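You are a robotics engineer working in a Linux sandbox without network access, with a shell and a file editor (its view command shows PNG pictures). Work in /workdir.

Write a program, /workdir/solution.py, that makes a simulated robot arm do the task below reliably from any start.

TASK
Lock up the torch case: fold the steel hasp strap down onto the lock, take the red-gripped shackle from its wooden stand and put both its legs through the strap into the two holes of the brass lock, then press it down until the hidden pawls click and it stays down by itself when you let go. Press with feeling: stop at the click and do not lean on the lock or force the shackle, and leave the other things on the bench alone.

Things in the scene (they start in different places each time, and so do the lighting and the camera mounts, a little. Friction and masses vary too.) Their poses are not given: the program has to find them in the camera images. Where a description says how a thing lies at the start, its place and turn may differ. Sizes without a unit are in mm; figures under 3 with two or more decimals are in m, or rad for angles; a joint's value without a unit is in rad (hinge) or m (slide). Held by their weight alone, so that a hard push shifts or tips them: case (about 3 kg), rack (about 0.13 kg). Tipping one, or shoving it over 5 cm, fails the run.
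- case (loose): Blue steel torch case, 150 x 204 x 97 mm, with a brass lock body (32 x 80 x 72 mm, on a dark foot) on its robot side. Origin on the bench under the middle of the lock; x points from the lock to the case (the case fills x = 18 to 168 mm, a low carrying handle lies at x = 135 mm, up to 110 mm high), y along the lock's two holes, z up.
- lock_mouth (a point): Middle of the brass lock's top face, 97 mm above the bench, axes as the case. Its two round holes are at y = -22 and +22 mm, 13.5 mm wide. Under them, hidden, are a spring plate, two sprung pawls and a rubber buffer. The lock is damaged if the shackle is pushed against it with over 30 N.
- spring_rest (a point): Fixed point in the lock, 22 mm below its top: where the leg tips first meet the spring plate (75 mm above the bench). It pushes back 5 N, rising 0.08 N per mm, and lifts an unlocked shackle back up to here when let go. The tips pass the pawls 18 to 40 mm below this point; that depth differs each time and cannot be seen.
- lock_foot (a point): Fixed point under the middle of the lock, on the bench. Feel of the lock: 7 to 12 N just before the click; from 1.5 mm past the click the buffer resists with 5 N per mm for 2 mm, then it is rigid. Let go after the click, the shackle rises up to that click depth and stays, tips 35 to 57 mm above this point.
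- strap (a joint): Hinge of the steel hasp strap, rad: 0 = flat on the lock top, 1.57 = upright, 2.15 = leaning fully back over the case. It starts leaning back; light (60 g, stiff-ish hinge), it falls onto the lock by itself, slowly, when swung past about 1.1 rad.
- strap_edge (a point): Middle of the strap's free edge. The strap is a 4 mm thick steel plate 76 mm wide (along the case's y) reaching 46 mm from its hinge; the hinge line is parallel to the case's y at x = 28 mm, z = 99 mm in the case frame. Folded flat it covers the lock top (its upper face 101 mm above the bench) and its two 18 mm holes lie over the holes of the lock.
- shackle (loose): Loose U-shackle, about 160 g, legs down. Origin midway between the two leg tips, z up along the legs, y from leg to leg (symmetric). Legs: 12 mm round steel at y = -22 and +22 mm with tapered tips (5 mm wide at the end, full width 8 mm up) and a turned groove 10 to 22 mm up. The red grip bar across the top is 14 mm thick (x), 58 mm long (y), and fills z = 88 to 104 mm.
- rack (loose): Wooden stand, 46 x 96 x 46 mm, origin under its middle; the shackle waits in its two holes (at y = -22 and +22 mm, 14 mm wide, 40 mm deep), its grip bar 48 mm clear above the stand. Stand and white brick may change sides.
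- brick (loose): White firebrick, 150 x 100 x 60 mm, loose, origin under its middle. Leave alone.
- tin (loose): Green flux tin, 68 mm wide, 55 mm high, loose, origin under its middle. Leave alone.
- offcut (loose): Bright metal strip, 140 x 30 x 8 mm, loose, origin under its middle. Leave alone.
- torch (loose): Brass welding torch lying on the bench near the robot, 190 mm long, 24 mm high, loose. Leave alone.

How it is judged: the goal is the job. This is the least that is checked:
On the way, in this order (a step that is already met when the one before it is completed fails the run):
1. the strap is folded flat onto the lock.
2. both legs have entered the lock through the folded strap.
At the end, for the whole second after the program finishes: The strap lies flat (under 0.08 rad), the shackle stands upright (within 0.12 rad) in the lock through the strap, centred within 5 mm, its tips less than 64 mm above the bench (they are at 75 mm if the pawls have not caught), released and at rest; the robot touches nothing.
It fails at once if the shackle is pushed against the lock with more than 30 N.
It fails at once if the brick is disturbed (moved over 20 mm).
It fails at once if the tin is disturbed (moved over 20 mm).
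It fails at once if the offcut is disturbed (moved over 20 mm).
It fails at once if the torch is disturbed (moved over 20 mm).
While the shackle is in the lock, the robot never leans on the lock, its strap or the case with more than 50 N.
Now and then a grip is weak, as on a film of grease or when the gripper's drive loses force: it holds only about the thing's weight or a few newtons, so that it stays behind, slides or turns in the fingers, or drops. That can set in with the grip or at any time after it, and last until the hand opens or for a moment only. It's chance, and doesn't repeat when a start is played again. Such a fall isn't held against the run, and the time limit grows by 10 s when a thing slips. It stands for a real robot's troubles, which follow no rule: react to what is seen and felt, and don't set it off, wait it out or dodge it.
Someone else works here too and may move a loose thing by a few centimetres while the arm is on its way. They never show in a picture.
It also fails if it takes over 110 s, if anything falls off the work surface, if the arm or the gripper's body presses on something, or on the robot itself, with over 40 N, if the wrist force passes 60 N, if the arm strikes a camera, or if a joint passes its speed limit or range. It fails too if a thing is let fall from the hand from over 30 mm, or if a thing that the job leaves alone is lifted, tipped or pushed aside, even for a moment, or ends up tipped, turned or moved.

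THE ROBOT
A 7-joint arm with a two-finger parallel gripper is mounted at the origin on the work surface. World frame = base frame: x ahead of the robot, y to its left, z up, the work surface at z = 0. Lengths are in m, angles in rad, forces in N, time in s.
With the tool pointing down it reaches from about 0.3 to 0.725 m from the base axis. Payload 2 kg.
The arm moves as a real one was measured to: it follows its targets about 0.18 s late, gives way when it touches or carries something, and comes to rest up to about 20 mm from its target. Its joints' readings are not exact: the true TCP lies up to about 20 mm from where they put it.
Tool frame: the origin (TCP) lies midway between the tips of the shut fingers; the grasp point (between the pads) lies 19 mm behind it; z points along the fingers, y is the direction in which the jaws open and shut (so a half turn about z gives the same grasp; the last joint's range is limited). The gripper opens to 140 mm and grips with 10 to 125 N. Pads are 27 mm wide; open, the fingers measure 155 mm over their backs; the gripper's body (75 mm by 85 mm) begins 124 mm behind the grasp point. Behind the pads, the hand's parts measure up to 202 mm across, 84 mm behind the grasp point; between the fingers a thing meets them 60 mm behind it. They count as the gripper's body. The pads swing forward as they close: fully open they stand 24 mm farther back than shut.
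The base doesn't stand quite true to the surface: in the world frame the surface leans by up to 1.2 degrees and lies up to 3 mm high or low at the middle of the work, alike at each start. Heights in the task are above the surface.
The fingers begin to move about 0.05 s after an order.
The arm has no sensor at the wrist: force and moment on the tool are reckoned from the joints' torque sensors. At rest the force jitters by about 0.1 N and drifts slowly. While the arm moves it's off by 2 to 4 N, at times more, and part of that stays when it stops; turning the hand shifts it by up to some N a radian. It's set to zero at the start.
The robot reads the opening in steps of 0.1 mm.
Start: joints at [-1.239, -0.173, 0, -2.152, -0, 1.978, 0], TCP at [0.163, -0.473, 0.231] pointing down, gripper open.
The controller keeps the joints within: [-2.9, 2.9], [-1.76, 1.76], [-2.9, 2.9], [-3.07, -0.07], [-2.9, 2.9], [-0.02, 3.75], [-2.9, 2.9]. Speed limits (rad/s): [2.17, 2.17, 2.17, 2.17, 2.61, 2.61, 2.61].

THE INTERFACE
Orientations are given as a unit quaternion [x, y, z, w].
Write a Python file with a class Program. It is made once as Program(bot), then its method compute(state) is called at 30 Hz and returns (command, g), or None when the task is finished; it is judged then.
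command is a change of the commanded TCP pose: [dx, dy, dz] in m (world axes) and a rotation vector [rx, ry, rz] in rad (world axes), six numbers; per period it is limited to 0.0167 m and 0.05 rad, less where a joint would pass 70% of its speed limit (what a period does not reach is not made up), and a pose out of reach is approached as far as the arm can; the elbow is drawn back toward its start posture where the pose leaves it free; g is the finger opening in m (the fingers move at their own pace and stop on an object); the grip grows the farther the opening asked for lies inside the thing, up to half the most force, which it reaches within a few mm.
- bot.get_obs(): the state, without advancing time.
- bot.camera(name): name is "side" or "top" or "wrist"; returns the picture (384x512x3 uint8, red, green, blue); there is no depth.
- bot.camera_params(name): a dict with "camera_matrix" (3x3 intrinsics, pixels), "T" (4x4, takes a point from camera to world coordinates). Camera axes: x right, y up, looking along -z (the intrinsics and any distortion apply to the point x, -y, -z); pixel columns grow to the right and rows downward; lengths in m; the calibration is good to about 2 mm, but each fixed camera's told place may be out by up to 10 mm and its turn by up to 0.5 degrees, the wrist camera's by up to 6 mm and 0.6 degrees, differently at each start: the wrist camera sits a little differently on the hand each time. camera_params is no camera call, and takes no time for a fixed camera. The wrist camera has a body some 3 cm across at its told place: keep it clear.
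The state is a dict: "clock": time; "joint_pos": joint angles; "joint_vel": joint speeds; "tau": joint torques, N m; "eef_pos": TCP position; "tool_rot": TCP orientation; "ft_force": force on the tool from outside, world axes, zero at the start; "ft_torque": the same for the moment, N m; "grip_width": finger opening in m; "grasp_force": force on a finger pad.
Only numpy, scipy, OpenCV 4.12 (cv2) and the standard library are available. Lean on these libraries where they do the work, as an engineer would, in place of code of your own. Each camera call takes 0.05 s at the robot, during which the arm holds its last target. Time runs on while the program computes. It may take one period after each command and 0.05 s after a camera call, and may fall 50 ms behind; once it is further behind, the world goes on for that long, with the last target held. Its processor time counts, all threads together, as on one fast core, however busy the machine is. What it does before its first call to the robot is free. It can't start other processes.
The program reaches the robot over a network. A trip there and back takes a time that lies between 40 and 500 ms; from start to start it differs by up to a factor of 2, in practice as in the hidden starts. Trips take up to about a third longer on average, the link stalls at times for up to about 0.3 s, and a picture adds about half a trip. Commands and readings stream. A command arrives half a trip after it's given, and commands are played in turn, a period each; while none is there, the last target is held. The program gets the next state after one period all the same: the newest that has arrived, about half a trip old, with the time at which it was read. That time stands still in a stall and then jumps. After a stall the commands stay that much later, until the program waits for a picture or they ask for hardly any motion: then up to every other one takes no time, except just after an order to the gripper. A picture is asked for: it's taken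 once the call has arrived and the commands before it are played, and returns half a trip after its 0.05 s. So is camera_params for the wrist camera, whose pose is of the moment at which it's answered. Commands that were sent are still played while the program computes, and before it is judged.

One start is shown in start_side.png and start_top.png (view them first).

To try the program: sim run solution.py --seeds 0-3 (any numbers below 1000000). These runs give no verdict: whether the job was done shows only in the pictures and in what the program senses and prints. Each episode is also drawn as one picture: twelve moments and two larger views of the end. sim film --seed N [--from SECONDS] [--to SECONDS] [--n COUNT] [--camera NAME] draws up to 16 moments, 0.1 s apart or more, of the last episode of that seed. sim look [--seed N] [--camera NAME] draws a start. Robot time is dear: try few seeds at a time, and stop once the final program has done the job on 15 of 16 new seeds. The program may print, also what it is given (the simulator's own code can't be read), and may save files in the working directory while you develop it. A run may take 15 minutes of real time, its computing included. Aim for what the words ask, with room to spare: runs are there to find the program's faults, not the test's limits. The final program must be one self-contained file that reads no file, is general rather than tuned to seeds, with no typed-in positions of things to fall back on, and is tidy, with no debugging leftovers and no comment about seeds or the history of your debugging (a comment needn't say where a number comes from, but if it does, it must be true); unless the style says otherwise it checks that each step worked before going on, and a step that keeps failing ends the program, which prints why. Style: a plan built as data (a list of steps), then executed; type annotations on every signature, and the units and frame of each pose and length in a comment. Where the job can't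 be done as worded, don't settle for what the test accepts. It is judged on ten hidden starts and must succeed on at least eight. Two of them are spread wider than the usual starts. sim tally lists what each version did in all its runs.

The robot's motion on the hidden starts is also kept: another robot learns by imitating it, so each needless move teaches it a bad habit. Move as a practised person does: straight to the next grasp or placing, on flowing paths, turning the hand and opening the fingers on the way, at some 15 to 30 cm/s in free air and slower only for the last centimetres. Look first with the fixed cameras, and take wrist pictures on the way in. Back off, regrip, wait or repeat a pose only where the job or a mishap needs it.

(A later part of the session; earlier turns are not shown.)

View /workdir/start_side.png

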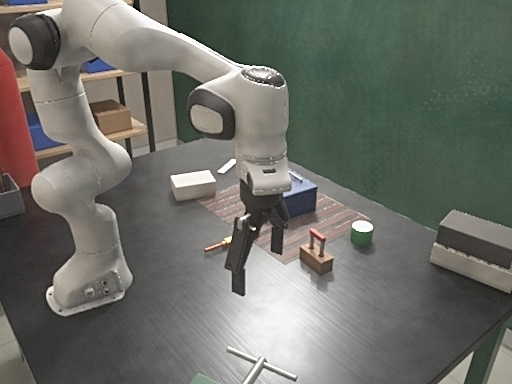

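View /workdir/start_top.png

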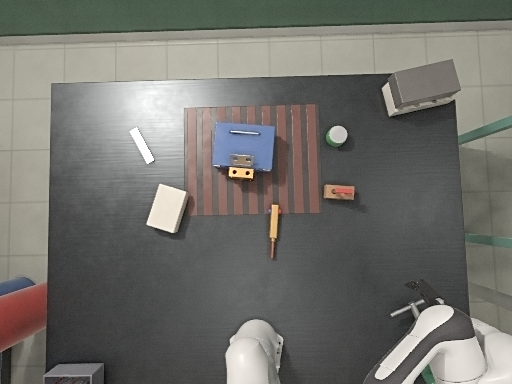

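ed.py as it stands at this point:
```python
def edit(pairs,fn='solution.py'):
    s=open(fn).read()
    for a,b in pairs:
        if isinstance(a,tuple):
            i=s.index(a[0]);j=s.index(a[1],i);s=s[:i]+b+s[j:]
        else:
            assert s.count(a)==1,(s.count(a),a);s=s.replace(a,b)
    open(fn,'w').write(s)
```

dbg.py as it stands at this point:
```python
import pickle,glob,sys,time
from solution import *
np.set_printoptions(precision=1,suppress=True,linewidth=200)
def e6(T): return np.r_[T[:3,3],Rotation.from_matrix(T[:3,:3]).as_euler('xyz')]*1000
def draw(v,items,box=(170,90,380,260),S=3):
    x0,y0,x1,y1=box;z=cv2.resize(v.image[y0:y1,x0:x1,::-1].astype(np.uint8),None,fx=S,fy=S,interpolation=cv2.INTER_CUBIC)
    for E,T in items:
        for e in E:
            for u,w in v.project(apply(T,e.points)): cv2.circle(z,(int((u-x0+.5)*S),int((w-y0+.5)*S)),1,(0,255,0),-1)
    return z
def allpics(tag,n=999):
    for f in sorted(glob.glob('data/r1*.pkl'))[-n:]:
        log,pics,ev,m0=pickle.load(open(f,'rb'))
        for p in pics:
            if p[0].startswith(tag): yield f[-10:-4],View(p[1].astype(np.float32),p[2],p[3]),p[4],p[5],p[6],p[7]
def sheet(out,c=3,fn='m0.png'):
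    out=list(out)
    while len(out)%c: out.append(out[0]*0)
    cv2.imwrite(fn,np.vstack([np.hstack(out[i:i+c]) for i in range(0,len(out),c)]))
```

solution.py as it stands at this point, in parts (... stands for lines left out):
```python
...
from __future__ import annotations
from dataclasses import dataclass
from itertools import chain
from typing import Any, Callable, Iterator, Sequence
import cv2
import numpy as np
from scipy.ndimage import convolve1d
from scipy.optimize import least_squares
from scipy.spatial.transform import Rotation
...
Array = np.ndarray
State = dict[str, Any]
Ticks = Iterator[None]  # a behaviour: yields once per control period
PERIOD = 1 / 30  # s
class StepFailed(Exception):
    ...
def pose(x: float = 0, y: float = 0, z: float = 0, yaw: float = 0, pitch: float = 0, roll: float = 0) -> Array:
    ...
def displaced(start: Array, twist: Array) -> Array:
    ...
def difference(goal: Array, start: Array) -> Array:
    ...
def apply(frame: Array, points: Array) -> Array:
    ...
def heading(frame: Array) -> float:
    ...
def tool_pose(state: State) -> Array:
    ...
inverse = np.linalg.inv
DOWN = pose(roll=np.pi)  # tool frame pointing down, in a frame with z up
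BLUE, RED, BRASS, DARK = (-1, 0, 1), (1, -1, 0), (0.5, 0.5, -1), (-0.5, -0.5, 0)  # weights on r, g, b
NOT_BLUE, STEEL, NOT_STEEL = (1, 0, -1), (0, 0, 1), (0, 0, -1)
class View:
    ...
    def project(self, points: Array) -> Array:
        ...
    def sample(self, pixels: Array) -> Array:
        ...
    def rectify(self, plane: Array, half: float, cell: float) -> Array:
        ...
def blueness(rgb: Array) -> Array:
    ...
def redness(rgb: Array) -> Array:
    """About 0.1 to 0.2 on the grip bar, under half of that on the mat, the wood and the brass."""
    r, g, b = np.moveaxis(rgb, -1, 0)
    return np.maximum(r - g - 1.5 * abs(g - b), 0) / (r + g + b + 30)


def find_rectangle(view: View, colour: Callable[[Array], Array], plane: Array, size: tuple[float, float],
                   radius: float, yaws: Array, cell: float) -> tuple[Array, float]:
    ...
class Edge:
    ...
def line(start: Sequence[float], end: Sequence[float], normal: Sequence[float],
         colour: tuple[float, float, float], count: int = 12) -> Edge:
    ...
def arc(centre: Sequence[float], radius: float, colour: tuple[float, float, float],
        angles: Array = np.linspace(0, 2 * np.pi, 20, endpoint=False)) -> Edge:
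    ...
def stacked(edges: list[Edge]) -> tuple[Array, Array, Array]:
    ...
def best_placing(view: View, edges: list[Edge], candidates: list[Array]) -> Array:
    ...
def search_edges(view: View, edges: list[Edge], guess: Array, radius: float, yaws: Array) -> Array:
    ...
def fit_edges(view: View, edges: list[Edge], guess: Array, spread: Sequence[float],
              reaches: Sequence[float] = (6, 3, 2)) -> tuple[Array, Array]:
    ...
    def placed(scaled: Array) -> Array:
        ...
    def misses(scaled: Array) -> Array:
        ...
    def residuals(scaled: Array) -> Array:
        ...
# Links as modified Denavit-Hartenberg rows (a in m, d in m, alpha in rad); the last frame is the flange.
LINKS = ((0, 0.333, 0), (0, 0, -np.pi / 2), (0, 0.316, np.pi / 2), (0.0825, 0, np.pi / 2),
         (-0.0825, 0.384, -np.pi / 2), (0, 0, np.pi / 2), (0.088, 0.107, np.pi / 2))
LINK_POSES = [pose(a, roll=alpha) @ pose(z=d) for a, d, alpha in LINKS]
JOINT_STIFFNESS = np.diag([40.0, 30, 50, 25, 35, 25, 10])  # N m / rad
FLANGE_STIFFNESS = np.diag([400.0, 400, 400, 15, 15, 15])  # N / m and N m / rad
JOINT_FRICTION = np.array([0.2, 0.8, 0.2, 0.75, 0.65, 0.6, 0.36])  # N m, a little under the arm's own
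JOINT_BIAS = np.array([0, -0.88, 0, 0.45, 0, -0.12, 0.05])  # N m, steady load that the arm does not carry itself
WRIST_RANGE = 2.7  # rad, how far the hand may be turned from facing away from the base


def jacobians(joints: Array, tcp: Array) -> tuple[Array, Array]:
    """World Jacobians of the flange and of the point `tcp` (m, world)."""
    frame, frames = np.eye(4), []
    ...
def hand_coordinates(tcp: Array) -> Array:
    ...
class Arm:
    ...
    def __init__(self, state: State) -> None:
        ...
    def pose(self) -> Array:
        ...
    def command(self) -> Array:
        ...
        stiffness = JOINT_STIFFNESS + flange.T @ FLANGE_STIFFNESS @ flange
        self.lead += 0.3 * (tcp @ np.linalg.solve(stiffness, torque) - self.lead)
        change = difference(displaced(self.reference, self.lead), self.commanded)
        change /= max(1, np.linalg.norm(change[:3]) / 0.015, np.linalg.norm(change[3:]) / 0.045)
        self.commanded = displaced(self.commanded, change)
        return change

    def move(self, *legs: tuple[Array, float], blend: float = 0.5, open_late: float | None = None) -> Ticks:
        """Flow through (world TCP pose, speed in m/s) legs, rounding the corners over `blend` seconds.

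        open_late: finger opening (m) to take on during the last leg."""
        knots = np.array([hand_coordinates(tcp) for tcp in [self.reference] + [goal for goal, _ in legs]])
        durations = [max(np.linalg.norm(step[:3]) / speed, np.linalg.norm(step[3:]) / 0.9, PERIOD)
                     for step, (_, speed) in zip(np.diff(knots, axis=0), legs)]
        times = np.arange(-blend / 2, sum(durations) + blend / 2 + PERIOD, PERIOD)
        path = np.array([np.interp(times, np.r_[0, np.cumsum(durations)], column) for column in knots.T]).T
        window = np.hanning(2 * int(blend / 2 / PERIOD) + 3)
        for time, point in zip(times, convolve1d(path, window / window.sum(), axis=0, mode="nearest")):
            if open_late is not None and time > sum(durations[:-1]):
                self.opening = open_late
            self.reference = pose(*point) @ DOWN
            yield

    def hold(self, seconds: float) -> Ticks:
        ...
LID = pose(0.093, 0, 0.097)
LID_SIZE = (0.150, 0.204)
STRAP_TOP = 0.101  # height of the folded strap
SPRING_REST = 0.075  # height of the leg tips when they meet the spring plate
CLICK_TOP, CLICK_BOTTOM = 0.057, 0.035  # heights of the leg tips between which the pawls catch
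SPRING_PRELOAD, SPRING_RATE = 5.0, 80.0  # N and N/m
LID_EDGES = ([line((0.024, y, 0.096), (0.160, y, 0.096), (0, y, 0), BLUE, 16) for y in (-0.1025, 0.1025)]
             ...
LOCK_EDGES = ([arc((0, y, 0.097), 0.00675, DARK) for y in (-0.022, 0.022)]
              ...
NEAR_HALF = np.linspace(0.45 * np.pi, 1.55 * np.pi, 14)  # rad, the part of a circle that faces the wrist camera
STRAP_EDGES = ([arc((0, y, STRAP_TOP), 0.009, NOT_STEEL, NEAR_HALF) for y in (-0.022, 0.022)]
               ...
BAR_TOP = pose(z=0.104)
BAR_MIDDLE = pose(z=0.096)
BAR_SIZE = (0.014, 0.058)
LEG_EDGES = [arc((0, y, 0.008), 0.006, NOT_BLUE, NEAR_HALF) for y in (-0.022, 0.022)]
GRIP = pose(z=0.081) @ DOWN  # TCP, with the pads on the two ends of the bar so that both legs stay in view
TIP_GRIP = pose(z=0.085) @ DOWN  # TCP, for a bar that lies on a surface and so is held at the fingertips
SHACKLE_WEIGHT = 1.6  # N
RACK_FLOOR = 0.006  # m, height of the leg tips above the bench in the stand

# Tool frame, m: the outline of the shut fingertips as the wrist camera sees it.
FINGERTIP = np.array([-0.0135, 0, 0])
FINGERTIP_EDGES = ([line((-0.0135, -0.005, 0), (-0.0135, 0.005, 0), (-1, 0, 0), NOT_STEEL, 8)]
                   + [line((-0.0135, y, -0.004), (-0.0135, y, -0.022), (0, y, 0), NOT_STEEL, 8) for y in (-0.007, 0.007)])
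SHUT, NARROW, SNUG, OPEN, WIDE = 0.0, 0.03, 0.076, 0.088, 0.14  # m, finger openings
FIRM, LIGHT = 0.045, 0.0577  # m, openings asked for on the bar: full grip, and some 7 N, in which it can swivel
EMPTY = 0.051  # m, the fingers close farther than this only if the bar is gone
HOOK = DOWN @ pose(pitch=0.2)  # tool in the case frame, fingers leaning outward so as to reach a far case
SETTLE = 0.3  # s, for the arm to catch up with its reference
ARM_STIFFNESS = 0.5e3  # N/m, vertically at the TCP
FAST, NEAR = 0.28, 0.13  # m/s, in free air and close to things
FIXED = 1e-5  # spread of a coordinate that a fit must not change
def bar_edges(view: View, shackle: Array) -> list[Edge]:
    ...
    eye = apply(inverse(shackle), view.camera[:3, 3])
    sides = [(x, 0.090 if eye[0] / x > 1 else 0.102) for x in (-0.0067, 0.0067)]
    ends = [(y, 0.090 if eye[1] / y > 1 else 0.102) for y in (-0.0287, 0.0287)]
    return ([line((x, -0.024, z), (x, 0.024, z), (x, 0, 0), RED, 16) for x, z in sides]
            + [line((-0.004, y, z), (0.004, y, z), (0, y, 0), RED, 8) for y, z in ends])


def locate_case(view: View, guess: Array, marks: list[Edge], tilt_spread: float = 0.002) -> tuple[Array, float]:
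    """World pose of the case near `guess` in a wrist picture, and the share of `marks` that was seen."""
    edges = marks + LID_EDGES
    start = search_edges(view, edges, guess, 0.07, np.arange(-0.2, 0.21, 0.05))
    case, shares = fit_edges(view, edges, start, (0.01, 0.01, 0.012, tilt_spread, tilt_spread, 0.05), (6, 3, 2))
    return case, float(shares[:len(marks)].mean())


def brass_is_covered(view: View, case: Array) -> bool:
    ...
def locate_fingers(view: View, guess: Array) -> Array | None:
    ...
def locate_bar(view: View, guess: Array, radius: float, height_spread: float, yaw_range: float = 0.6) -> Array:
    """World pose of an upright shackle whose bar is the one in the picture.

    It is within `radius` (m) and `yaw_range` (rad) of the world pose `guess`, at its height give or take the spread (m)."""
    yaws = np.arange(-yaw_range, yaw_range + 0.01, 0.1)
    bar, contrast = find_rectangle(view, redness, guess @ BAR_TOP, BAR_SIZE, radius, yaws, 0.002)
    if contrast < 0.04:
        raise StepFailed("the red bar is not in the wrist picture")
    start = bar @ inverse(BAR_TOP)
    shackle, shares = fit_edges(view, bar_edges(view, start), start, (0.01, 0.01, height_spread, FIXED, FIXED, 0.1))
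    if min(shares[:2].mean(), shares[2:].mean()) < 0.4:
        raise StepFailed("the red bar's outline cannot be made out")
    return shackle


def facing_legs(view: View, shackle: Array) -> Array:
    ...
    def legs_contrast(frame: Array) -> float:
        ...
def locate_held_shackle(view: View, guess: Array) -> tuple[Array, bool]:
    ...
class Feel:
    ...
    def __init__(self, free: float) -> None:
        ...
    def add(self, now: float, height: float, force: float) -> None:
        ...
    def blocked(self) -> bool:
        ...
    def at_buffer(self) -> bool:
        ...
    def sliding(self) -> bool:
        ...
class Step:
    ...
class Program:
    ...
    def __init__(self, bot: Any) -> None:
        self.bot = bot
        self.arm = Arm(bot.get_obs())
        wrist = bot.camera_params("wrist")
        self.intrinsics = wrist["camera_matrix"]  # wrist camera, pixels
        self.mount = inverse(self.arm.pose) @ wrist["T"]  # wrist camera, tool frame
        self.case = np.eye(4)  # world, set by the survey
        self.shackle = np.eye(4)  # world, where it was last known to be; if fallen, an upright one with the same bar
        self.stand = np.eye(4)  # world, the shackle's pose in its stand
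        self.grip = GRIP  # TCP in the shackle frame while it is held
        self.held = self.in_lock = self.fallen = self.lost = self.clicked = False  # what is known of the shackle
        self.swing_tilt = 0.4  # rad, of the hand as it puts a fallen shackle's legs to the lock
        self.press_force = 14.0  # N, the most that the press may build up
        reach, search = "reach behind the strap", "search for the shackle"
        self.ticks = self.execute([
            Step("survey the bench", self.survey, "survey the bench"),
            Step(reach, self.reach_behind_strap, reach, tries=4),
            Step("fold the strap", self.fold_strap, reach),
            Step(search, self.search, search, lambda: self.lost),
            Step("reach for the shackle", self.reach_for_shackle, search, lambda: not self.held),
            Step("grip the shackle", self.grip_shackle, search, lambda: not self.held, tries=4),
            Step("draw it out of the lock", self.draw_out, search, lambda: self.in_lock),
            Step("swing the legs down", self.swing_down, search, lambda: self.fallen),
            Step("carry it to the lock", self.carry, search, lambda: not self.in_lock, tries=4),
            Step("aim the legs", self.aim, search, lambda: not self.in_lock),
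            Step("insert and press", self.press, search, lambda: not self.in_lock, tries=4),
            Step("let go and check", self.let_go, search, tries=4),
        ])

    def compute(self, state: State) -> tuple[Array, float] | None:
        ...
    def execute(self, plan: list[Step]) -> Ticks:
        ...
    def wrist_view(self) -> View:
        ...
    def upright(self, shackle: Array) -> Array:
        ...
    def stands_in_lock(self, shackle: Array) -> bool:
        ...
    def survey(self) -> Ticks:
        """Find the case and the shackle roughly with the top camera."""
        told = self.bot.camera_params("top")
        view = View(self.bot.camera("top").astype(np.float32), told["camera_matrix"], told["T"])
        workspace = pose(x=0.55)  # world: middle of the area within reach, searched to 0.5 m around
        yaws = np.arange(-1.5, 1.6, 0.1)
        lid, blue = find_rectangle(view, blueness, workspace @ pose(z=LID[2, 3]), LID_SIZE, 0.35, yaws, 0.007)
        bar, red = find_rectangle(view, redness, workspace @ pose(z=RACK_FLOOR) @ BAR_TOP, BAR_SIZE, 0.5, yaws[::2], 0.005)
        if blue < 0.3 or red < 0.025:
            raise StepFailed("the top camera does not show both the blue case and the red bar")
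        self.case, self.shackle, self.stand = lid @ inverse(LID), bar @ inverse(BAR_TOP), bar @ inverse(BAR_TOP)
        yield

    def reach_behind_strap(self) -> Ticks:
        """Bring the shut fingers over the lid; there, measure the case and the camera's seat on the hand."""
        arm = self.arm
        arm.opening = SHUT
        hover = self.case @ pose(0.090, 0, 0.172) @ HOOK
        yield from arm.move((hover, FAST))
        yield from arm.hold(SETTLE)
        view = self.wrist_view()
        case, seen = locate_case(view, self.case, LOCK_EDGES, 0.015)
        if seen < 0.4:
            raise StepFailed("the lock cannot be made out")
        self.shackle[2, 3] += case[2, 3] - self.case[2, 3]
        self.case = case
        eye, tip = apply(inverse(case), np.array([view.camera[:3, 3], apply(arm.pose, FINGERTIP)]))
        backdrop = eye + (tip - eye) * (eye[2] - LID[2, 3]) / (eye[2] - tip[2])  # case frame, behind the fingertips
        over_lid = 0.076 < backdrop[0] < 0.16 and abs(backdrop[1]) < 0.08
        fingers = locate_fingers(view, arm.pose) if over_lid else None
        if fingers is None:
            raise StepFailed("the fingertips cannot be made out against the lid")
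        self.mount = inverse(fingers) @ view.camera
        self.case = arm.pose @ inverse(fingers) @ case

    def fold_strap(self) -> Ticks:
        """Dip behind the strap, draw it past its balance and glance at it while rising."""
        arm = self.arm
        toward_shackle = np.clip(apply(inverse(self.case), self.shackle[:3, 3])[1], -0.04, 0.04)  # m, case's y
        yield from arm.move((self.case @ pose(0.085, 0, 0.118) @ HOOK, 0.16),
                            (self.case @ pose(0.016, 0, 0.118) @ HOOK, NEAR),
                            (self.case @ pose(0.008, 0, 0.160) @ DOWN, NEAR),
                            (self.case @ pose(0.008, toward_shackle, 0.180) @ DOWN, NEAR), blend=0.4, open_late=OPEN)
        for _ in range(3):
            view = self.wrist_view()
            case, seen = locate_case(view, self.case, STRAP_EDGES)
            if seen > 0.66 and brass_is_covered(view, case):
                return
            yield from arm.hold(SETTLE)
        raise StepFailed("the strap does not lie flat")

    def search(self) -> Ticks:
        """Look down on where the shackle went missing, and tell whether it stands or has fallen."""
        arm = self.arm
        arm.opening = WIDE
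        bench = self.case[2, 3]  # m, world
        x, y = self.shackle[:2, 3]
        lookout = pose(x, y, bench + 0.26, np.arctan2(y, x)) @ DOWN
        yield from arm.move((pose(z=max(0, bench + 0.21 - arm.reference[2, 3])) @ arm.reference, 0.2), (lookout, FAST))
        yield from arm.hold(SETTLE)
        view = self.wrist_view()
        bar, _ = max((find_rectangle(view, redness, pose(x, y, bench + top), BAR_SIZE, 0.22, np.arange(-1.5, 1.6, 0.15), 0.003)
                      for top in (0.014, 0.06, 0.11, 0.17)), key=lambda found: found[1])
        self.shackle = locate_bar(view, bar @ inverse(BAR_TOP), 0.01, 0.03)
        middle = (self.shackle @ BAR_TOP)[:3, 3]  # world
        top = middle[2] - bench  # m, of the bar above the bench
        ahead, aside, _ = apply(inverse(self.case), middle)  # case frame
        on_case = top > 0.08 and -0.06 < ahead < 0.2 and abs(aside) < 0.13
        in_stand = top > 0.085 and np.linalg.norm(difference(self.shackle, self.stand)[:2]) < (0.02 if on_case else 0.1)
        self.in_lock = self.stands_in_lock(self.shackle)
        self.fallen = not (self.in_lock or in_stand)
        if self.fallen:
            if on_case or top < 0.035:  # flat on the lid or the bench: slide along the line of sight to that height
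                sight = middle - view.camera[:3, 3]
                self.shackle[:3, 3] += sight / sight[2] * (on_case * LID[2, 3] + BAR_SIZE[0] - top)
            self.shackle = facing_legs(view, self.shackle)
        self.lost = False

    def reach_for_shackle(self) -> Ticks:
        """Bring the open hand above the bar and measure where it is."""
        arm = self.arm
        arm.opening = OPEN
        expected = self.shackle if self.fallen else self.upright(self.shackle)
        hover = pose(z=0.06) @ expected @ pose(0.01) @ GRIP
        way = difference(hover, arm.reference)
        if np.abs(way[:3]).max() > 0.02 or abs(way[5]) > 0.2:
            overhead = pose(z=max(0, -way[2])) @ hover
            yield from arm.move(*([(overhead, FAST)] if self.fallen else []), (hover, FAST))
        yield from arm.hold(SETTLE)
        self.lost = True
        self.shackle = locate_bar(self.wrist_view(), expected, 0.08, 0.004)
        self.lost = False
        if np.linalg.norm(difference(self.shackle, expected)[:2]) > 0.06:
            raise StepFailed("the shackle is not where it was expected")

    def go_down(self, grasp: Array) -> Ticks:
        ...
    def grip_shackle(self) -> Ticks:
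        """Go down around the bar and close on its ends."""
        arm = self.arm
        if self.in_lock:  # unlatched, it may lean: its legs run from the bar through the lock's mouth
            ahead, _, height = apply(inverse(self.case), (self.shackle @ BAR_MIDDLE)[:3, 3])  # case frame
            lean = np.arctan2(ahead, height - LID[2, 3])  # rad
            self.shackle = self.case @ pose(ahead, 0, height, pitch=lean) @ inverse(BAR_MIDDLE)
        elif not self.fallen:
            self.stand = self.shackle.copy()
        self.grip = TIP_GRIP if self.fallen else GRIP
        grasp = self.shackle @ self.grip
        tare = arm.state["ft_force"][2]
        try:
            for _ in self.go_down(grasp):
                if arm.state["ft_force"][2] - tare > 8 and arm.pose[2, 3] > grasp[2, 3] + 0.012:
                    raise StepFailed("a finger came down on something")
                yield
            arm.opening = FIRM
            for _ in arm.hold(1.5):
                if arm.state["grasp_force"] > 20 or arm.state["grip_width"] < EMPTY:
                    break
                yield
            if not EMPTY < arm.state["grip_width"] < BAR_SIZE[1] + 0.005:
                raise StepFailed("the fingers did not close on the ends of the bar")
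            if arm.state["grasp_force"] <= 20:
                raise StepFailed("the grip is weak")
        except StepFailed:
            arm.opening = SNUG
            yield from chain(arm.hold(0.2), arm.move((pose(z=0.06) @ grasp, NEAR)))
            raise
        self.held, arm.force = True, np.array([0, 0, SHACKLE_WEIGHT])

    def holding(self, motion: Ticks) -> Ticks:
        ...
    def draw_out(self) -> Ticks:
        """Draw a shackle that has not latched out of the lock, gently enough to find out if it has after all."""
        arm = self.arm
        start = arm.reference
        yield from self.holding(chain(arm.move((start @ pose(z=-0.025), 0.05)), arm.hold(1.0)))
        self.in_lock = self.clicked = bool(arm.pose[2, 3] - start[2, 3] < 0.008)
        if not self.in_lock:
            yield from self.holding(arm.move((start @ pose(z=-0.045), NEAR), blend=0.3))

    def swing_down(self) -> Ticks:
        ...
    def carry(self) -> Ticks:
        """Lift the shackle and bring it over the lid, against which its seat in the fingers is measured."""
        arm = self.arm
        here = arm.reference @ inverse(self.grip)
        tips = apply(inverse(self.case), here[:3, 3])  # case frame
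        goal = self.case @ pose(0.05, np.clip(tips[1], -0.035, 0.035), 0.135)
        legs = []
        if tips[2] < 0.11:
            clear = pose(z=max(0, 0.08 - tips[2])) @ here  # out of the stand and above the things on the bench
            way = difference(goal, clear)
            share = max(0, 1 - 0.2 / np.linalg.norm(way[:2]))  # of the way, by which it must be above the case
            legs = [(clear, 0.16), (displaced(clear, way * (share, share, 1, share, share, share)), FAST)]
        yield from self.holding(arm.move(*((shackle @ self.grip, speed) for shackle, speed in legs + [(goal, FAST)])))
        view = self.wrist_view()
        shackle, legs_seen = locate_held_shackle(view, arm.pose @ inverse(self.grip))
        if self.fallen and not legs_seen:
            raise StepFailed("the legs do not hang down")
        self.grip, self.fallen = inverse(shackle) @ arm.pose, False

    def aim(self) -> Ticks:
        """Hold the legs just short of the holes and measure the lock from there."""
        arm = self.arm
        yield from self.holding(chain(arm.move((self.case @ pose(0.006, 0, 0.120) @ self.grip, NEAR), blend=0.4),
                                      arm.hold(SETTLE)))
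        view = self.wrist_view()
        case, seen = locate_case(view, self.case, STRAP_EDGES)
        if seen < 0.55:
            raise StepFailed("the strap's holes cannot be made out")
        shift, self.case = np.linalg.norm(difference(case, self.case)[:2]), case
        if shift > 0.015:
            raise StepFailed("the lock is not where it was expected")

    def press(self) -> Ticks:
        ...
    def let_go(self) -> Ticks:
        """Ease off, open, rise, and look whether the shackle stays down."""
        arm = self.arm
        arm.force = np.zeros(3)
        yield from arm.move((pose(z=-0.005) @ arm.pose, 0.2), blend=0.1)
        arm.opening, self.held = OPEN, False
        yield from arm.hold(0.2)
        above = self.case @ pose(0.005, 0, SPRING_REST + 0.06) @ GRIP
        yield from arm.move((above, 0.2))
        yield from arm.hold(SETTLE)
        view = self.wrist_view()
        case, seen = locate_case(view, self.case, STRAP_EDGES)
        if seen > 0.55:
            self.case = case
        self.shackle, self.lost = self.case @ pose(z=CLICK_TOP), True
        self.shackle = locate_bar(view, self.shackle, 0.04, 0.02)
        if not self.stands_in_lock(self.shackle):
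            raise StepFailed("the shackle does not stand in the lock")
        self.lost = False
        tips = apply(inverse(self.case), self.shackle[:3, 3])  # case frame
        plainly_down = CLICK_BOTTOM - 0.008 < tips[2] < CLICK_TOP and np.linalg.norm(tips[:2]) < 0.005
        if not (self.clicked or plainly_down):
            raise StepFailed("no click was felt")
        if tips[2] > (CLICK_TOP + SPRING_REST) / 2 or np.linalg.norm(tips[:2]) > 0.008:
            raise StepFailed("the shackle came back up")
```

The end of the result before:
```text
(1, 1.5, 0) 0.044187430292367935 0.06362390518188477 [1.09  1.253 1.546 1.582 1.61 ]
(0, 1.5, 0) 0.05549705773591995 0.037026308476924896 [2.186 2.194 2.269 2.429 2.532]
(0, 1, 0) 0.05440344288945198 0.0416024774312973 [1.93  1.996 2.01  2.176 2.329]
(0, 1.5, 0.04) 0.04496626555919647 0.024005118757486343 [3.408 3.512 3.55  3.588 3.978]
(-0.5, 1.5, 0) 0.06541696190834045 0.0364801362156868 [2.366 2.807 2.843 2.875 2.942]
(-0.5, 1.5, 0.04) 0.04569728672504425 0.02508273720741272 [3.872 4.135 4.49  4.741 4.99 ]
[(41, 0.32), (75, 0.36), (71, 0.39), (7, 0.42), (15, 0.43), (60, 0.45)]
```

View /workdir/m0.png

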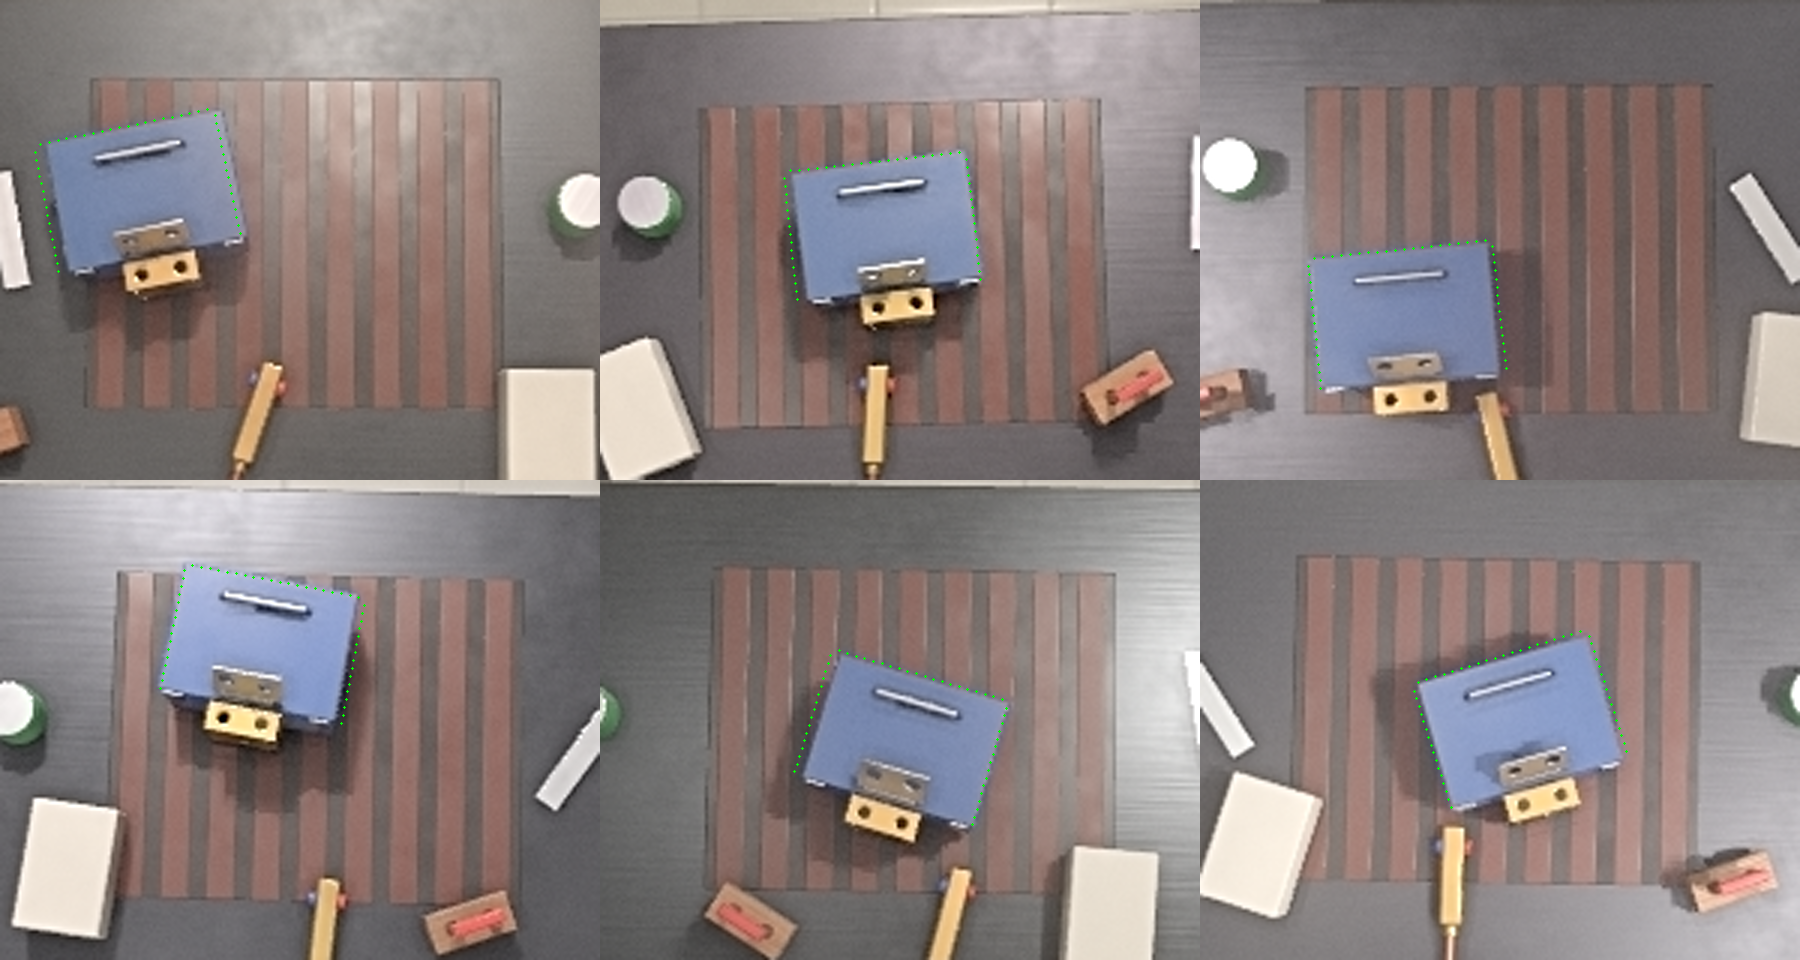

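```bash
cd /workdir; python3 - <<'E'
from ed import edit
edit([
('"""About 0.1 to 0.2 on the grip bar, under half of that on the mat, the wood and the brass."""','"""Grey levels by which a colour is a purer red than the mat, the wood and the brass are."""'),
('np.maximum(r - g - 1.5 * abs(g - b), 0) / (r + g + b + 30)','np.maximum(r - g - 1.5 * abs(g - b) - 18, 0)'),
('if contrast < 0.04:','if contrast < 10:'),
(('        workspace = pose(x=0.55)','        yield\n\n    def reach_behind'),'''        workspace = pose(x=0.55)  # world, middle of the area that is searched
        yaws = np.arange(-1.5, 1.6, 0.1)  # rad, world
        lid, blue = find_rectangle(view, blueness, workspace @ pose(z=LID[2, 3]), LID_SIZE, 0.35, yaws, 0.007)
        bar, red = find_rectangle(view, redness, workspace @ IN_STAND @ BAR_TOP, BAR_SIZE, 0.5, yaws[::2], 0.005)
        if blue < 0.15 or red < 8:
            raise StepFailed("the top camera does not show both the blue case and the red bar")
        self.case, self.shackle = lid @ inverse(LID), bar @ inverse(BAR_TOP)
        self.stand = self.shackle.copy()
'''),
("RACK_FLOOR = 0.006  # m, height of the leg tips above the bench in the stand","IN_STAND = pose(z=0.006)  # the waiting shackle, in the stand's frame"),
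(('def locate_case','    edges = marks'),'''def locate_case(view: View, guess: Array, marks: list[Edge], radius: float = 0.06,
                tilt_spread: float = 0.002) -> tuple[Array, float]:
    """World pose of the case in a wrist picture, and the share of `marks` that was seen.

    It is within `radius` (m) of the world pose `guess`, and tilted like it give or take the spread (rad)."""
'''),
('edges, guess, 0.07,','edges, guess, radius,'),
('LOCK_EDGES, 0.015)','LOCK_EDGES, radius=0.1, tilt_spread=0.015)'),
('seen > 0.66','seen > 0.62'),('if seen < 0.55:','if seen < 0.5:'),('if seen > 0.55:','if seen > 0.5:'),
('*legs: tuple','*stages: tuple'),('speed in m/s) legs, rounding','speed in m/s) stages, rounding'),('during the last leg.','during the last stage.'),
('for goal, _ in legs]','for goal, _ in stages]'),('axis=0), legs)]','axis=0), stages)]'),
(('        legs = []\n','        view = self.wrist_view()\n        shackle, legs_seen'),'''        stages = [(goal, FAST)]  # world shackle poses and speeds
        if tips[2] < 0.11:
            clear = pose(z=max(0, 0.08 - tips[2])) @ here  # out of the stand and above the things on the bench
            way = difference(goal, clear)
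            share = max(0, 1 - 0.2 / np.linalg.norm(way[:2]))  # of the way, by which it must be above the case
            stages[:0] = [(clear, 0.16), (displaced(clear, way * (share, share, 1, share, share, share)), FAST)]
        yield from self.holding(arm.move(*((shackle @ self.grip, speed) for shackle, speed in stages)))
'''),
("        goal = self.case @ pose(0.05, np.clip(tips[1], -0.035, 0.035), 0.135)\n","        goal = self.case @ pose(0.05, np.clip(tips[1], -0.035, 0.035), 0.135)  # shackle, world\n"),
("        here = arm.reference @ inverse(self.grip)\n","        here = arm.reference @ inverse(self.grip)  # shackle, world\n"),
("pose(0.090, 0, 0.172) @ HOOK\n","pose(0.090, 0, 0.172) @ HOOK  # TCP, world\n"),
("np.arctan2(y, x)) @ DOWN\n        yield from arm.move((pose(z=max(0, bench + 0.21 - arm.reference[2, 3])) @ arm.reference, 0.2), (lookout, FAST))","np.arctan2(y, x)) @ DOWN  # TCP, world\n        risen = pose(z=max(0, bench + 0.21 - arm.reference[2, 3])) @ arm.reference  # TCP, world\n        yield from arm.move((risen, 0.2), (lookout, FAST))"),
(("        bar, _ = max((find_rectangle","        self.shackle = locate_bar(view, bar"),'''        yaws = np.arange(-1.5, 1.6, 0.15)  # rad, world
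        tops = (0.014, 0.06, 0.11, 0.17)  # m above the bench: lying, propped up, in the stand or on the lid, in the lock
        finds = [find_rectangle(view, redness, pose(x, y, bench + top), BAR_SIZE, 0.22, yaws, 0.003) for top in tops]
        bar, _ = max(finds, key=lambda find: find[1])
'''),
("        in_stand = top > 0.085 and np.linalg.norm(difference(self.shackle, self.stand)[:2]) < (0.02 if on_case else 0.1)\n","        from_stand = np.linalg.norm(difference(self.shackle, self.stand)[:2])  # m\n        in_stand = top > 0.085 and from_stand < (0.02 if on_case else 0.1)\n"),
("expected @ pose(0.01) @ GRIP\n","expected @ pose(0.01) @ GRIP  # TCP, world\n"),
("        self.lost = True\n        self.shackle = locate_bar(self","        self.lost = True  # unless the picture shows it\n        self.shackle = locate_bar(self"),
("        grasp = self.shackle @ self.grip\n        tare = arm.state[\"ft_force\"][2]\n","        grasp = self.shackle @ self.grip  # TCP, world\n        tare = arm.state[\"ft_force\"][2]  # N\n"),
("        start = arm.reference\n        yield from self.holding(chain(arm.move((start","        start = arm.reference  # TCP, world\n        yield from self.holding(chain(arm.move((start"),
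("SPRING_REST + 0.06) @ GRIP\n","SPRING_REST + 0.06) @ GRIP  # TCP, world\n"),
("self.shackle, self.lost = self.case @ pose(z=CLICK_TOP), True\n","self.shackle, self.lost = self.case @ pose(z=CLICK_TOP), True  # lost unless the picture shows it\n"),
])
E
awk 'length>120{print FILENAME": "FNR": "$0}' solution.py; sed -n '/^# -* the things/,/    def survey/p' solution.py
cat > t18.py <<'E'
from dbg import *
C=[]
for tag in('reach for','let go'):
  for f,v,tool,case,sh,g in allpics(tag):
    if tag=='let go': sh=case@pose(z=.057)
    C.append(round(find_rectangle(v,redness,sh@BAR_TOP,BAR_SIZE,.08,np.arange(-.6,.61,.1),.002)[1]))
print(sorted(C))
print([round(locate_case(v,case,LOCK_EDGES,.1,.015)[1],2) for f,v,tool,case,sh,g in allpics('reach behind')])
E
python3 t18.py
```

```text
solution.py: 175:     """World pose, shifted (m) and turned (rad) in the x-y plane of `guess`, at which level edges have the most contrast."""
solution.py: 253:     """Position (m) and z-y-x angles (rad) from pointing down of a world TCP pose; the yaw is one the wrist can turn to."""
solution.py: 342:                    + [line((-0.0135, y, -0.004), (-0.0135, y, -0.022), (0, y, 0), NOT_STEEL, 8) for y in (-0.007, 0.007)])
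solution.py: 392:     It is within `radius` (m) and `yaw_range` (rad) of the world pose `guess`, at its height give or take the spread (m)."""
solution.py: 407:         strips = [np.array([[(x, leg + y, 0.096) for y in np.linspace(-0.01, 0.01, 21)] for x in np.linspace(0.015, 0.07, 20)])
solution.py: 551:         """Whether the bar of the world pose `shackle` is where it can be with the legs in the lock, upright or leaning."""
solution.py: 619:         tops = (0.014, 0.06, 0.11, 0.17)  # m above the bench: lying, propped up, in the stand or on the lid, in the lock
solution.py: 656:         """Lower the open fingers to the world TCP pose `grasp`; round a fallen bar, on until they rest on the surface."""
solution.py: 664:                 yield from chain(arm.move((pose(z=0.055) @ grasp, NEAR), (pose(z=0.026) @ grasp, 0.04)), arm.hold(SETTLE))
# ---------------------------------------------------------------- the things

# Case frame, m.
LID = pose(0.093, 0, 0.097)
LID_SIZE = (0.150, 0.204)
STRAP_TOP = 0.101  # height of the folded strap
SPRING_REST = 0.075  # height of the leg tips when they meet the spring plate
CLICK_TOP, CLICK_BOTTOM = 0.057, 0.035  # heights of the leg tips between which the pawls catch
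SPRING_PRELOAD, SPRING_RATE = 5.0, 80.0  # N and N/m
LID_EDGES = ([line((0.024, y, 0.096), (0.160, y, 0.096), (0, y, 0), BLUE, 16) for y in (-0.1025, 0.1025)]
             + [line((0.168, -0.095, 0.096), (0.168, 0.095, 0.096), (1, 0, 0), BLUE, 20)])
LOCK_EDGES = ([arc((0, y, 0.097), 0.00675, DARK) for y in (-0.022, 0.022)]
              + [line((-0.012, y, 0.097), (0.012, y, 0.097), (0, y, 0), BRASS, 8) for y in (-0.04, 0.04)]
              + [line((0.016, -0.036, 0.097), (0.016, 0.036, 0.097), (1, 0, 0), BRASS, 20)])
NEAR_HALF = np.linspace(0.45 * np.pi, 1.55 * np.pi, 14)  # rad, the part of a circle that faces the wrist camera
STRAP_EDGES = ([arc((0, y, STRAP_TOP), 0.009, NOT_STEEL, NEAR_HALF) for y in (-0.022, 0.022)]
               + [line((-0.018, -0.034, STRAP_TOP), (-0.018, 0.034, STRAP_TOP), (-1, 0, 0), STEEL, 16)]
               + [line((-0.014, y, STRAP_TOP), (0.010, y, STRAP_TOP), (0, y, 0), STEEL, 8) for y in (-0.0388, 0.0388)])

# Shackle frame, m.
BAR_TOP = pose(z=0.104)
BAR_MIDDLE = pose(z=0.096)
BAR_SIZE = (0.014, 0.058)
LEG_EDGES = [arc((0, y, 0.008), 0.006, NOT_BLUE, NEAR_HALF) for y in (-0.022, 0.022)]
GRIP = pose(z=0.081) @ DOWN  # TCP, with the pads on the two ends of the bar so that both legs stay in view
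TIP_GRIP = pose(z=0.085) @ DOWN  # TCP, for a bar that lies on a surface and so is held at the fingertips
SHACKLE_WEIGHT = 1.6  # N
IN_STAND = pose(z=0.006)  # the waiting shackle, in the stand's frame

# Tool frame, m: the outline of the shut fingertips as the wrist camera sees it.
FINGERTIP = np.array([-0.0135, 0, 0])
FINGERTIP_EDGES = ([line((-0.0135, -0.005, 0), (-0.0135, 0.005, 0), (-1, 0, 0), NOT_STEEL, 8)]
                   + [line((-0.0135, y, -0.004), (-0.0135, y, -0.022), (0, y, 0), NOT_STEEL, 8) for y in (-0.007, 0.007)])
SHUT, NARROW, SNUG, OPEN, WIDE = 0.0, 0.03, 0.076, 0.088, 0.14  # m, finger openings
FIRM, LIGHT = 0.045, 0.0577  # m, openings asked for on the bar: full grip, and some 7 N, in which it can swivel
EMPTY = 0.051  # m, the fingers close farther than this only if the bar is gone
HOOK = DOWN @ pose(pitch=0.2)  # tool in the case frame, fingers leaning outward so as to reach a far case
SETTLE = 0.3  # s, for the arm to catch up with its reference
ARM_STIFFNESS = 0.5e3  # N/m, vertically at the TCP
FAST, NEAR = 0.28, 0.13  # m/s, in free air and close to things
FIXED = 1e-5  # spread of a coordinate that a fit must not change


def bar_edges(view: View, shackle: Array) -> list[Edge]:
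    """The rounded grip bar's outline (two long sides, two ends) seen from above, for the world pose `shackle`."""
    eye = apply(inverse(shackle), view.camera[:3, 3])
    sides = [(x, 0.090 if eye[0] / x > 1 else 0.102) for x in (-0.0067, 0.0067)]
    ends = [(y, 0.090 if eye[1] / y > 1 else 0.102) for y in (-0.0287, 0.0287)]
    return ([line((x, -0.024, z), (x, 0.024, z), (x, 0, 0), RED, 16) for x, z in sides]
            + [line((-0.004, y, z), (0.004, y, z), (0, y, 0), RED, 8) for y, z in ends])


def locate_case(view: View, guess: Array, marks: list[Edge], radius: float = 0.06,
                tilt_spread: float = 0.002) -> tuple[Array, float]:
    """World pose of the case in a wrist picture, and the share of `marks` that was seen.

    It is within `radius` (m) of the world pose `guess`, and tilted like it give or take the spread (rad)."""
    edges = marks + LID_EDGES
    start = search_edges(view, edges, guess, radius, np.arange(-0.2, 0.21, 0.05))
    case, shares = fit_edges(view, edges, start, (0.01, 0.01, 0.012, tilt_spread, tilt_spread, 0.05), (6, 3, 2))
    return case, float(shares[:len(marks)].mean())


def brass_is_covered(view: View, case: Array) -> bool:
    """Whether the strap hides the brass between the lock's holes, for the world pose `case`."""
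    patch = np.array([[(x, y, LID[2, 3]) for y in np.linspace(-0.01, 0.01, 7)] for x in np.linspace(-0.01, 0.012, 7)])
    rgb = view.sample(view.project(apply(case, patch)))
    return bool(((rgb[..., 0] - rgb[..., 2]) / (rgb.sum(-1) + 30)).mean(1).max() < 0.1)


def locate_fingers(view: View, guess: Array) -> Array | None:
    """World pose of the TCP from a picture with the shut fingertips before the lid, if they can be made out."""
    shifts = np.arange(-0.012, 0.0121, 0.0015)  # m, tool frame
    start = best_placing(view, FINGERTIP_EDGES, [displaced(guess, np.r_[guess[:3, :2] @ (x, y), 0, 0, 0])
                                                 for x in shifts for y in shifts])
    fingers, shares = fit_edges(view, FINGERTIP_EDGES, start, (0.003, 0.003) + (FIXED,) * 4, (2, 2))
    return fingers if shares[0] > 0.6 and shares[1:].mean() > 0.5 else None


def locate_bar(view: View, guess: Array, radius: float, height_spread: float, yaw_range: float = 0.6) -> Array:
    """World pose of an upright shackle whose bar is the one in the picture.

    It is within `radius` (m) and `yaw_range` (rad) of the world pose `guess`, at its height give or take the spread (m)."""
    yaws = np.arange(-yaw_range, yaw_range + 0.01, 0.1)
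    bar, contrast = find_rectangle(view, redness, guess @ BAR_TOP, BAR_SIZE, radius, yaws, 0.002)
    if contrast < 10:
        raise StepFailed("the red bar is not in the wrist picture")
    start = bar @ inverse(BAR_TOP)
    shackle, shares = fit_edges(view, bar_edges(view, start), start, (0.01, 0.01, height_spread, FIXED, FIXED, 0.1))
    if min(shares[:2].mean(), shares[2:].mean()) < 0.4:
        raise StepFailed("the red bar's outline cannot be made out")
    return shackle


def facing_legs(view: View, shackle: Array) -> Array:
    """The upright world pose `shackle` of a fallen shackle's bar, turned so that its x points along the legs."""
    def legs_contrast(frame: Array) -> float:
        strips = [np.array([[(x, leg + y, 0.096) for y in np.linspace(-0.01, 0.01, 21)] for x in np.linspace(0.015, 0.07, 20)])
                  for leg in (-0.022, 0.022)]
        return min(np.median(view.sample(view.project(apply(frame, strip)))[..., 1], axis=0).std() for strip in strips)

    return max(shackle, shackle @ pose(yaw=np.pi), key=legs_contrast)


def locate_held_shackle(view: View, guess: Array) -> tuple[Array, bool]:
    """World pose of the shackle in the fingers, near `guess`, and whether its legs were made out against the lid.

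    If they were not, the pose rests on the bar alone."""
    sides = bar_edges(view, guess)[:2]
    by_bar = best_placing(view, sides, [guess @ pose(x) for x in np.arange(-0.012, 0.0081, 0.001)])
    start = best_placing(view, LEG_EDGES, [by_bar @ BAR_MIDDLE @ pose(pitch=swing) @ inverse(BAR_MIDDLE)
                                           for swing in np.arange(-0.15, 0.2, 0.01)])
    shackle, shares = fit_edges(view, LEG_EDGES + sides[1:], start, (0.005, 0.002, 0.004, 0.005, 0.04, 0.02))
    seen = shares[:2].mean() > 0.5 and shares[2] > 0.5
    return (shackle if seen else by_bar), seen


# ---------------------------------------------------------------- the job

class Feel:
    """What the hand has felt on its way down. Heights are the leg tips' (m, case frame), forces upward (N)."""

    def __init__(self, free: float) -> None:
        self.free = free  # force reading with nothing under the legs
        self.contact: float | None = None  # height at which the spring plate was felt
        self.readings: dict[float, tuple[float, float]] = {}  # height and force by time (s)
        self.push = self.jump = self.depth = self.stuck = 0.0

    def add(self, now: float, height: float, force: float) -> None:
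        """Take in a reading and update what follows from it."""
        self.readings[now] = height, force
        times, (heights, forces) = np.array(list(self.readings)), np.array(list(self.readings.values())).T
        gliding = forces[(heights > SPRING_REST + 0.009) & (heights < STRAP_TOP - 0.004)]
        if height < SPRING_REST + 0.009 and len(gliding) > 3:
            self.free = np.median(gliding)
        earlier = heights > height + 0.001
        self.push = forces[-4:].mean() - self.free  # N, against the legs
        self.jump = force - (forces[earlier][-4:].mean() if earlier.any() else self.free)  # N, in the last millimetre
        self.stuck = now - times[~earlier][0]  # s, spent in that millimetre
        if self.contact is None and abs(height - SPRING_REST) < 0.009 and self.jump > 2.5:
            self.contact = height
        self.depth = (self.contact or SPRING_REST) - height  # m, past the spring plate's rest

    def blocked(self) -> bool:
        """The legs rest on something above the spring plate."""
        return self.depth < -0.01 and (self.push > 9 or self.stuck > 1.5)

    def at_buffer(self) -> bool:
        """The legs have met the stiff buffer that lies just behind the click."""
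        return self.depth > 0.015 and self.stuck > 0.06 and self.jump > 3

    def sliding(self) -> bool:
        """The spring's force is missing, so the bar must be sliding up between the fingers."""
        return self.depth > 0.012 and self.push < SPRING_PRELOAD + SPRING_RATE * self.depth - 2.7


@dataclass(frozen=True)
class Step:
    """One step of the plan. If it fails, the plan goes on from the step named `resume`."""
    name: str
    action: Callable[[], Ticks]
    resume: str
    needed: Callable[[], bool] = lambda: True
    tries: int = 3


class Program:
    """Builds the plan and plays it, one control period per call."""

    def __init__(self, bot: Any) -> None:
        self.bot = bot
        self.arm = Arm(bot.get_obs())
        wrist = bot.camera_params("wrist")
        self.intrinsics = wrist["camera_matrix"]  # wrist camera, pixels
        self.mount = inverse(self.arm.pose) @ wrist["T"]  # wrist camera, tool frame
        self.case = np.eye(4)  # world, set by the survey
        self.shackle = np.eye(4)  # world, where it was last known to be; if fallen, an upright one with the same bar
        self.stand = np.eye(4)  # world, the shackle's pose in its stand
        self.grip = GRIP  # TCP in the shackle frame while it is held
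        self.held = self.in_lock = self.fallen = self.lost = self.clicked = False  # what is known of the shackle
        self.swing_tilt = 0.4  # rad, of the hand as it puts a fallen shackle's legs to the lock
        self.press_force = 14.0  # N, the most that the press may build up
        reach, search = "reach behind the strap", "search for the shackle"
        self.ticks = self.execute([
            Step("survey the bench", self.survey, "survey the bench"),
            Step(reach, self.reach_behind_strap, reach, tries=4),
            Step("fold the strap", self.fold_strap, reach),
            Step(search, self.search, search, lambda: self.lost),
            Step("reach for the shackle", self.reach_for_shackle, search, lambda: not self.held),
            Step("grip the shackle", self.grip_shackle, search, lambda: not self.held, tries=4),
            Step("draw it out of the lock", self.draw_out, search, lambda: self.in_lock),
            Step("swing the legs down", self.swing_down, search, lambda: self.fallen),
            Step("carry it to the lock", self.carry, search, lambda: not self.in_lock, tries=4),
            Step("aim the legs", self.aim, search, lambda: not self.in_lock),
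            Step("insert and press", self.press, search, lambda: not self.in_lock, tries=4),
            Step("let go and check", self.let_go, search, tries=4),
        ])

    def compute(self, state: State) -> tuple[Array, float] | None:
        """The next pose change (m, rad, world) and finger opening (m), or None when the plan has ended."""
        self.arm.state = state
        try:
            next(self.ticks)
        except StopIteration:
            return None
        return self.arm.command(), self.arm.opening

    def execute(self, plan: list[Step]) -> Ticks:
        """Run the steps in turn, going back after a failure, until all are done or one keeps failing."""
        names = [step.name for step in plan]
        failures = dict.fromkeys(names, 0)
        index = 0
        while index < len(plan):
            step = plan[index]
            try:
                if step.needed():
                    yield from step.action()
                index += 1
            except StepFailed as failure:
                failures[step.name] += 1
                print(f"{self.arm.state['clock']:.1f} s: '{step.name}' failed: {failure}")
                if failures[step.name] >= step.tries:
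                    print(f"Giving up: '{step.name}' failed {step.tries} times.")
                    return
                index = names.index(step.resume)
        print(f"{self.arm.state['clock']:.1f} s: the case is locked.")

    def wrist_view(self) -> View:
        """Take a wrist picture; its camera pose is only exact if the arm has come to rest."""
        image = self.bot.camera("wrist")
        self.arm.state = self.bot.get_obs()
        return View(image.astype(np.float32), self.intrinsics, self.arm.pose @ self.mount)

    def upright(self, shackle: Array) -> Array:
        """The world pose `shackle` turned about its bar to stand square to the bench and face the case's way."""
        turn = (heading(inverse(self.case) @ shackle) + np.pi / 2) % np.pi - np.pi / 2
        bar = self.case @ pose(yaw=turn)
        bar[:3, 3] = (shackle @ BAR_MIDDLE)[:3, 3]
        return bar @ inverse(BAR_MIDDLE)

    def stands_in_lock(self, shackle: Array) -> bool:
        """Whether the bar of the world pose `shackle` is where it can be with the legs in the lock, upright or leaning."""
        bar = inverse(self.case) @ shackle @ BAR_TOP  # case frame
        return bool(abs(bar[0, 3]) < 0.045 and abs(bar[1, 3]) < 0.012 and bar[2, 3] > 0.128 and abs(bar[1, 0]) < 0.2)

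    def survey(self) -> Ticks:
[5, 5, 5, 23, 31, 31, 53, 53, 64, 64, 66, 67, 68, 68, 68, 70, 70, 70, 70, 71, 71, 72, 72, 73, 74, 74, 75, 75, 75, 75, 76, 76, 76, 76, 77, 77, 77, 78, 79, 80, 80, 80, 80, 80, 81, 81, 81, 81, 81, 83, 83, 83, 84, 84, 84, 84, 85, 86, 86, 87, 87, 87, 88, 88, 89, 90, 90, 90, 92, 95, 97]
[1.0, 1.0, 1.0, 0.97, 1.0, 0.8, 0.93, 0.93, 0.94, 0.88, 1.0, 1.0, 0.97, 0.46, 0.43, 0.97, 0.91, 1.0, 0.78, 0.94, 0.97, 0.8, 1.0, 0.99, 0.98, 0.99, 0.95, 0.82, 0.85, 0.8, 1.0, 0.82, 0.95, 0.94, 0.8, 1.0, 0.82, 0.85]
```

```bash
cd /workdir; python3 - <<'E'
from ed import edit
edit([
('"""World pose, shifted (m) and turned (rad) in the x-y plane of `guess`, at which level edges have the most contrast."""','"""World pose, shifted (m) and turned (rad) in the x-y plane of `guess`, where level edges have most contrast."""'),
('"""Position (m) and z-y-x angles (rad) from pointing down of a world TCP pose; the yaw is one the wrist can turn to."""','"""Position (m) and z-y-x angles (rad, from pointing down) of a world TCP pose, with a yaw the wrist can take."""'),
('(0, y, 0), NOT_STEEL, 8) for y in (-0.007, 0.007)])\n','(0, y, 0), NOT_STEEL, 8)\n                      for y in (-0.007, 0.007)])\n\n'),
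(', height_spread: float, yaw_range: float = 0.6)',', height_spread: float)'),
('It is within `radius` (m) and `yaw_range` (rad) of the world pose','It is within `radius` (m) of the world pose'),
('yaws = np.arange(-yaw_range, yaw_range + 0.01, 0.1)','yaws = np.arange(-0.6, 0.61, 0.1)  # rad, from the guess'),
('''    def legs_contrast(frame: Array) -> float:
        strips = [np.array([[(x, leg + y, 0.096) for y in np.linspace(-0.01, 0.01, 21)] for x in np.linspace(0.015, 0.07, 20)])
                  for leg in (-0.022, 0.022)]
''','''    along, across = np.linspace(0.015, 0.07, 20), np.linspace(-0.01, 0.01, 21)  # m, over a leg
    strips = [np.array([[(x, leg + y, BAR_MIDDLE[2, 3]) for y in across] for x in along]) for leg in (-0.022, 0.022)]

    def legs_contrast(frame: Array) -> float:
'''),
('is where it can be with the legs in the lock, upright or leaning."""','is where it can be with the legs in the lock, leaning or not."""'),
('# m above the bench: lying, propped up, in the stand or on the lid, in the lock','# m above the bench: lying, propped up, in the stand, in the lock'),
('`grasp`; round a fallen bar, on until they rest on the surface."""','`grasp`; round a fallen bar, until they touch the surface."""'),
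('''yield from chain(arm.move((pose(z=0.055) @ grasp, NEAR), (pose(z=0.026) @ grasp, 0.04)), arm.hold(SETTLE))''','''yield from arm.move((pose(z=0.055) @ grasp, NEAR), (pose(z=0.026) @ grasp, 0.04))
                yield from arm.hold(SETTLE)'''),
("# N m, steady load that the arm does not carry itself","# N m, steady offset of that friction"),
])
E
awk 'length>120{print FILENAME": "FNR": "$0}' solution.py; sim run solution.py --seeds 100-107
```

```text
seed 100: ran (22.36 s)
  peaks (forces smoothed over 0.04 s; joint_speed as a share of its limit): {'wrist_N': 15.49, 'joint_speed': 0.37}
  printed:
    20.9 s: the case is locked.
seed 101: ran (22.82 s)
  peaks (forces smoothed over 0.04 s; joint_speed as a share of its limit): {'wrist_N': 16.16, 'joint_speed': 0.41}
  printed:
    21.4 s: the case is locked.
seed 102: ran (23.5 s, 0.1 s of it while the program computed)
  peaks (forces smoothed over 0.04 s; joint_speed as a share of its limit): {'wrist_N': 15.81, 'joint_speed': 0.41}
  printed:
    22.0 s: the case is locked.
seed 103: ran (26.93 s, 0.1 s of it while the program computed)
  peaks (forces smoothed over 0.04 s; joint_speed as a share of its limit): {'wrist_N': 14.19, 'joint_speed': 0.42}; upsets: ['case was moved 18 mm at 3.5 s']
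  printed:
    25.3 s: the case is locked.
seed 104: ran (24.27 s, 0.13 s of it while the program computed)
  peaks (forces smoothed over 0.04 s; joint_speed as a share of its limit): {'wrist_N': 14.48, 'joint_speed': 0.53}
  printed:
    22.7 s: the case is locked.
seed 105: ran (24.46 s, 0.07 s of it while the program computed)
  peaks (forces smoothed over 0.04 s; joint_speed as a share of its limit): {'wrist_N': 13.12, 'joint_speed': 0.43}; upsets: ['case was moved 29 mm at 3.9 s']
  printed:
    23.0 s: the case is locked.
seed 106: ran (24.4 s, 0.08 s of it while the program computed)
  peaks (forces smoothed over 0.04 s; joint_speed as a share of its limit): {'wrist_N': 14.04, 'joint_speed': 0.44}
  printed:
    22.9 s: the case is locked.
seed 107: ran (21.34 s, 0.07 s of it while the program computed)
  peaks (forces smoothed over 0.04 s; joint_speed as a share of its limit): {'wrist_N': 16.27, 'joint_speed': 0.4}
  printed:
    19.9 s: the case is locked.
seed 100 drawn, picture: /workdir/pics/film_37_100.png
seed 101 drawn, picture: /workdir/pics/film_37_101.png
seed 102 drawn, picture: /workdir/pics/film_37_102.png
seed 103 drawn, picture: /workdir/pics/film_37_103.png
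seed 104 drawn, picture: /workdir/pics/film_37_104.png
seed 105 drawn, picture: /workdir/pics/film_37_105.png
seed 106 drawn, picture: /workdir/pics/film_37_106.png
seed 107 drawn, picture: /workdir/pics/film_37_107.png
8 run
```

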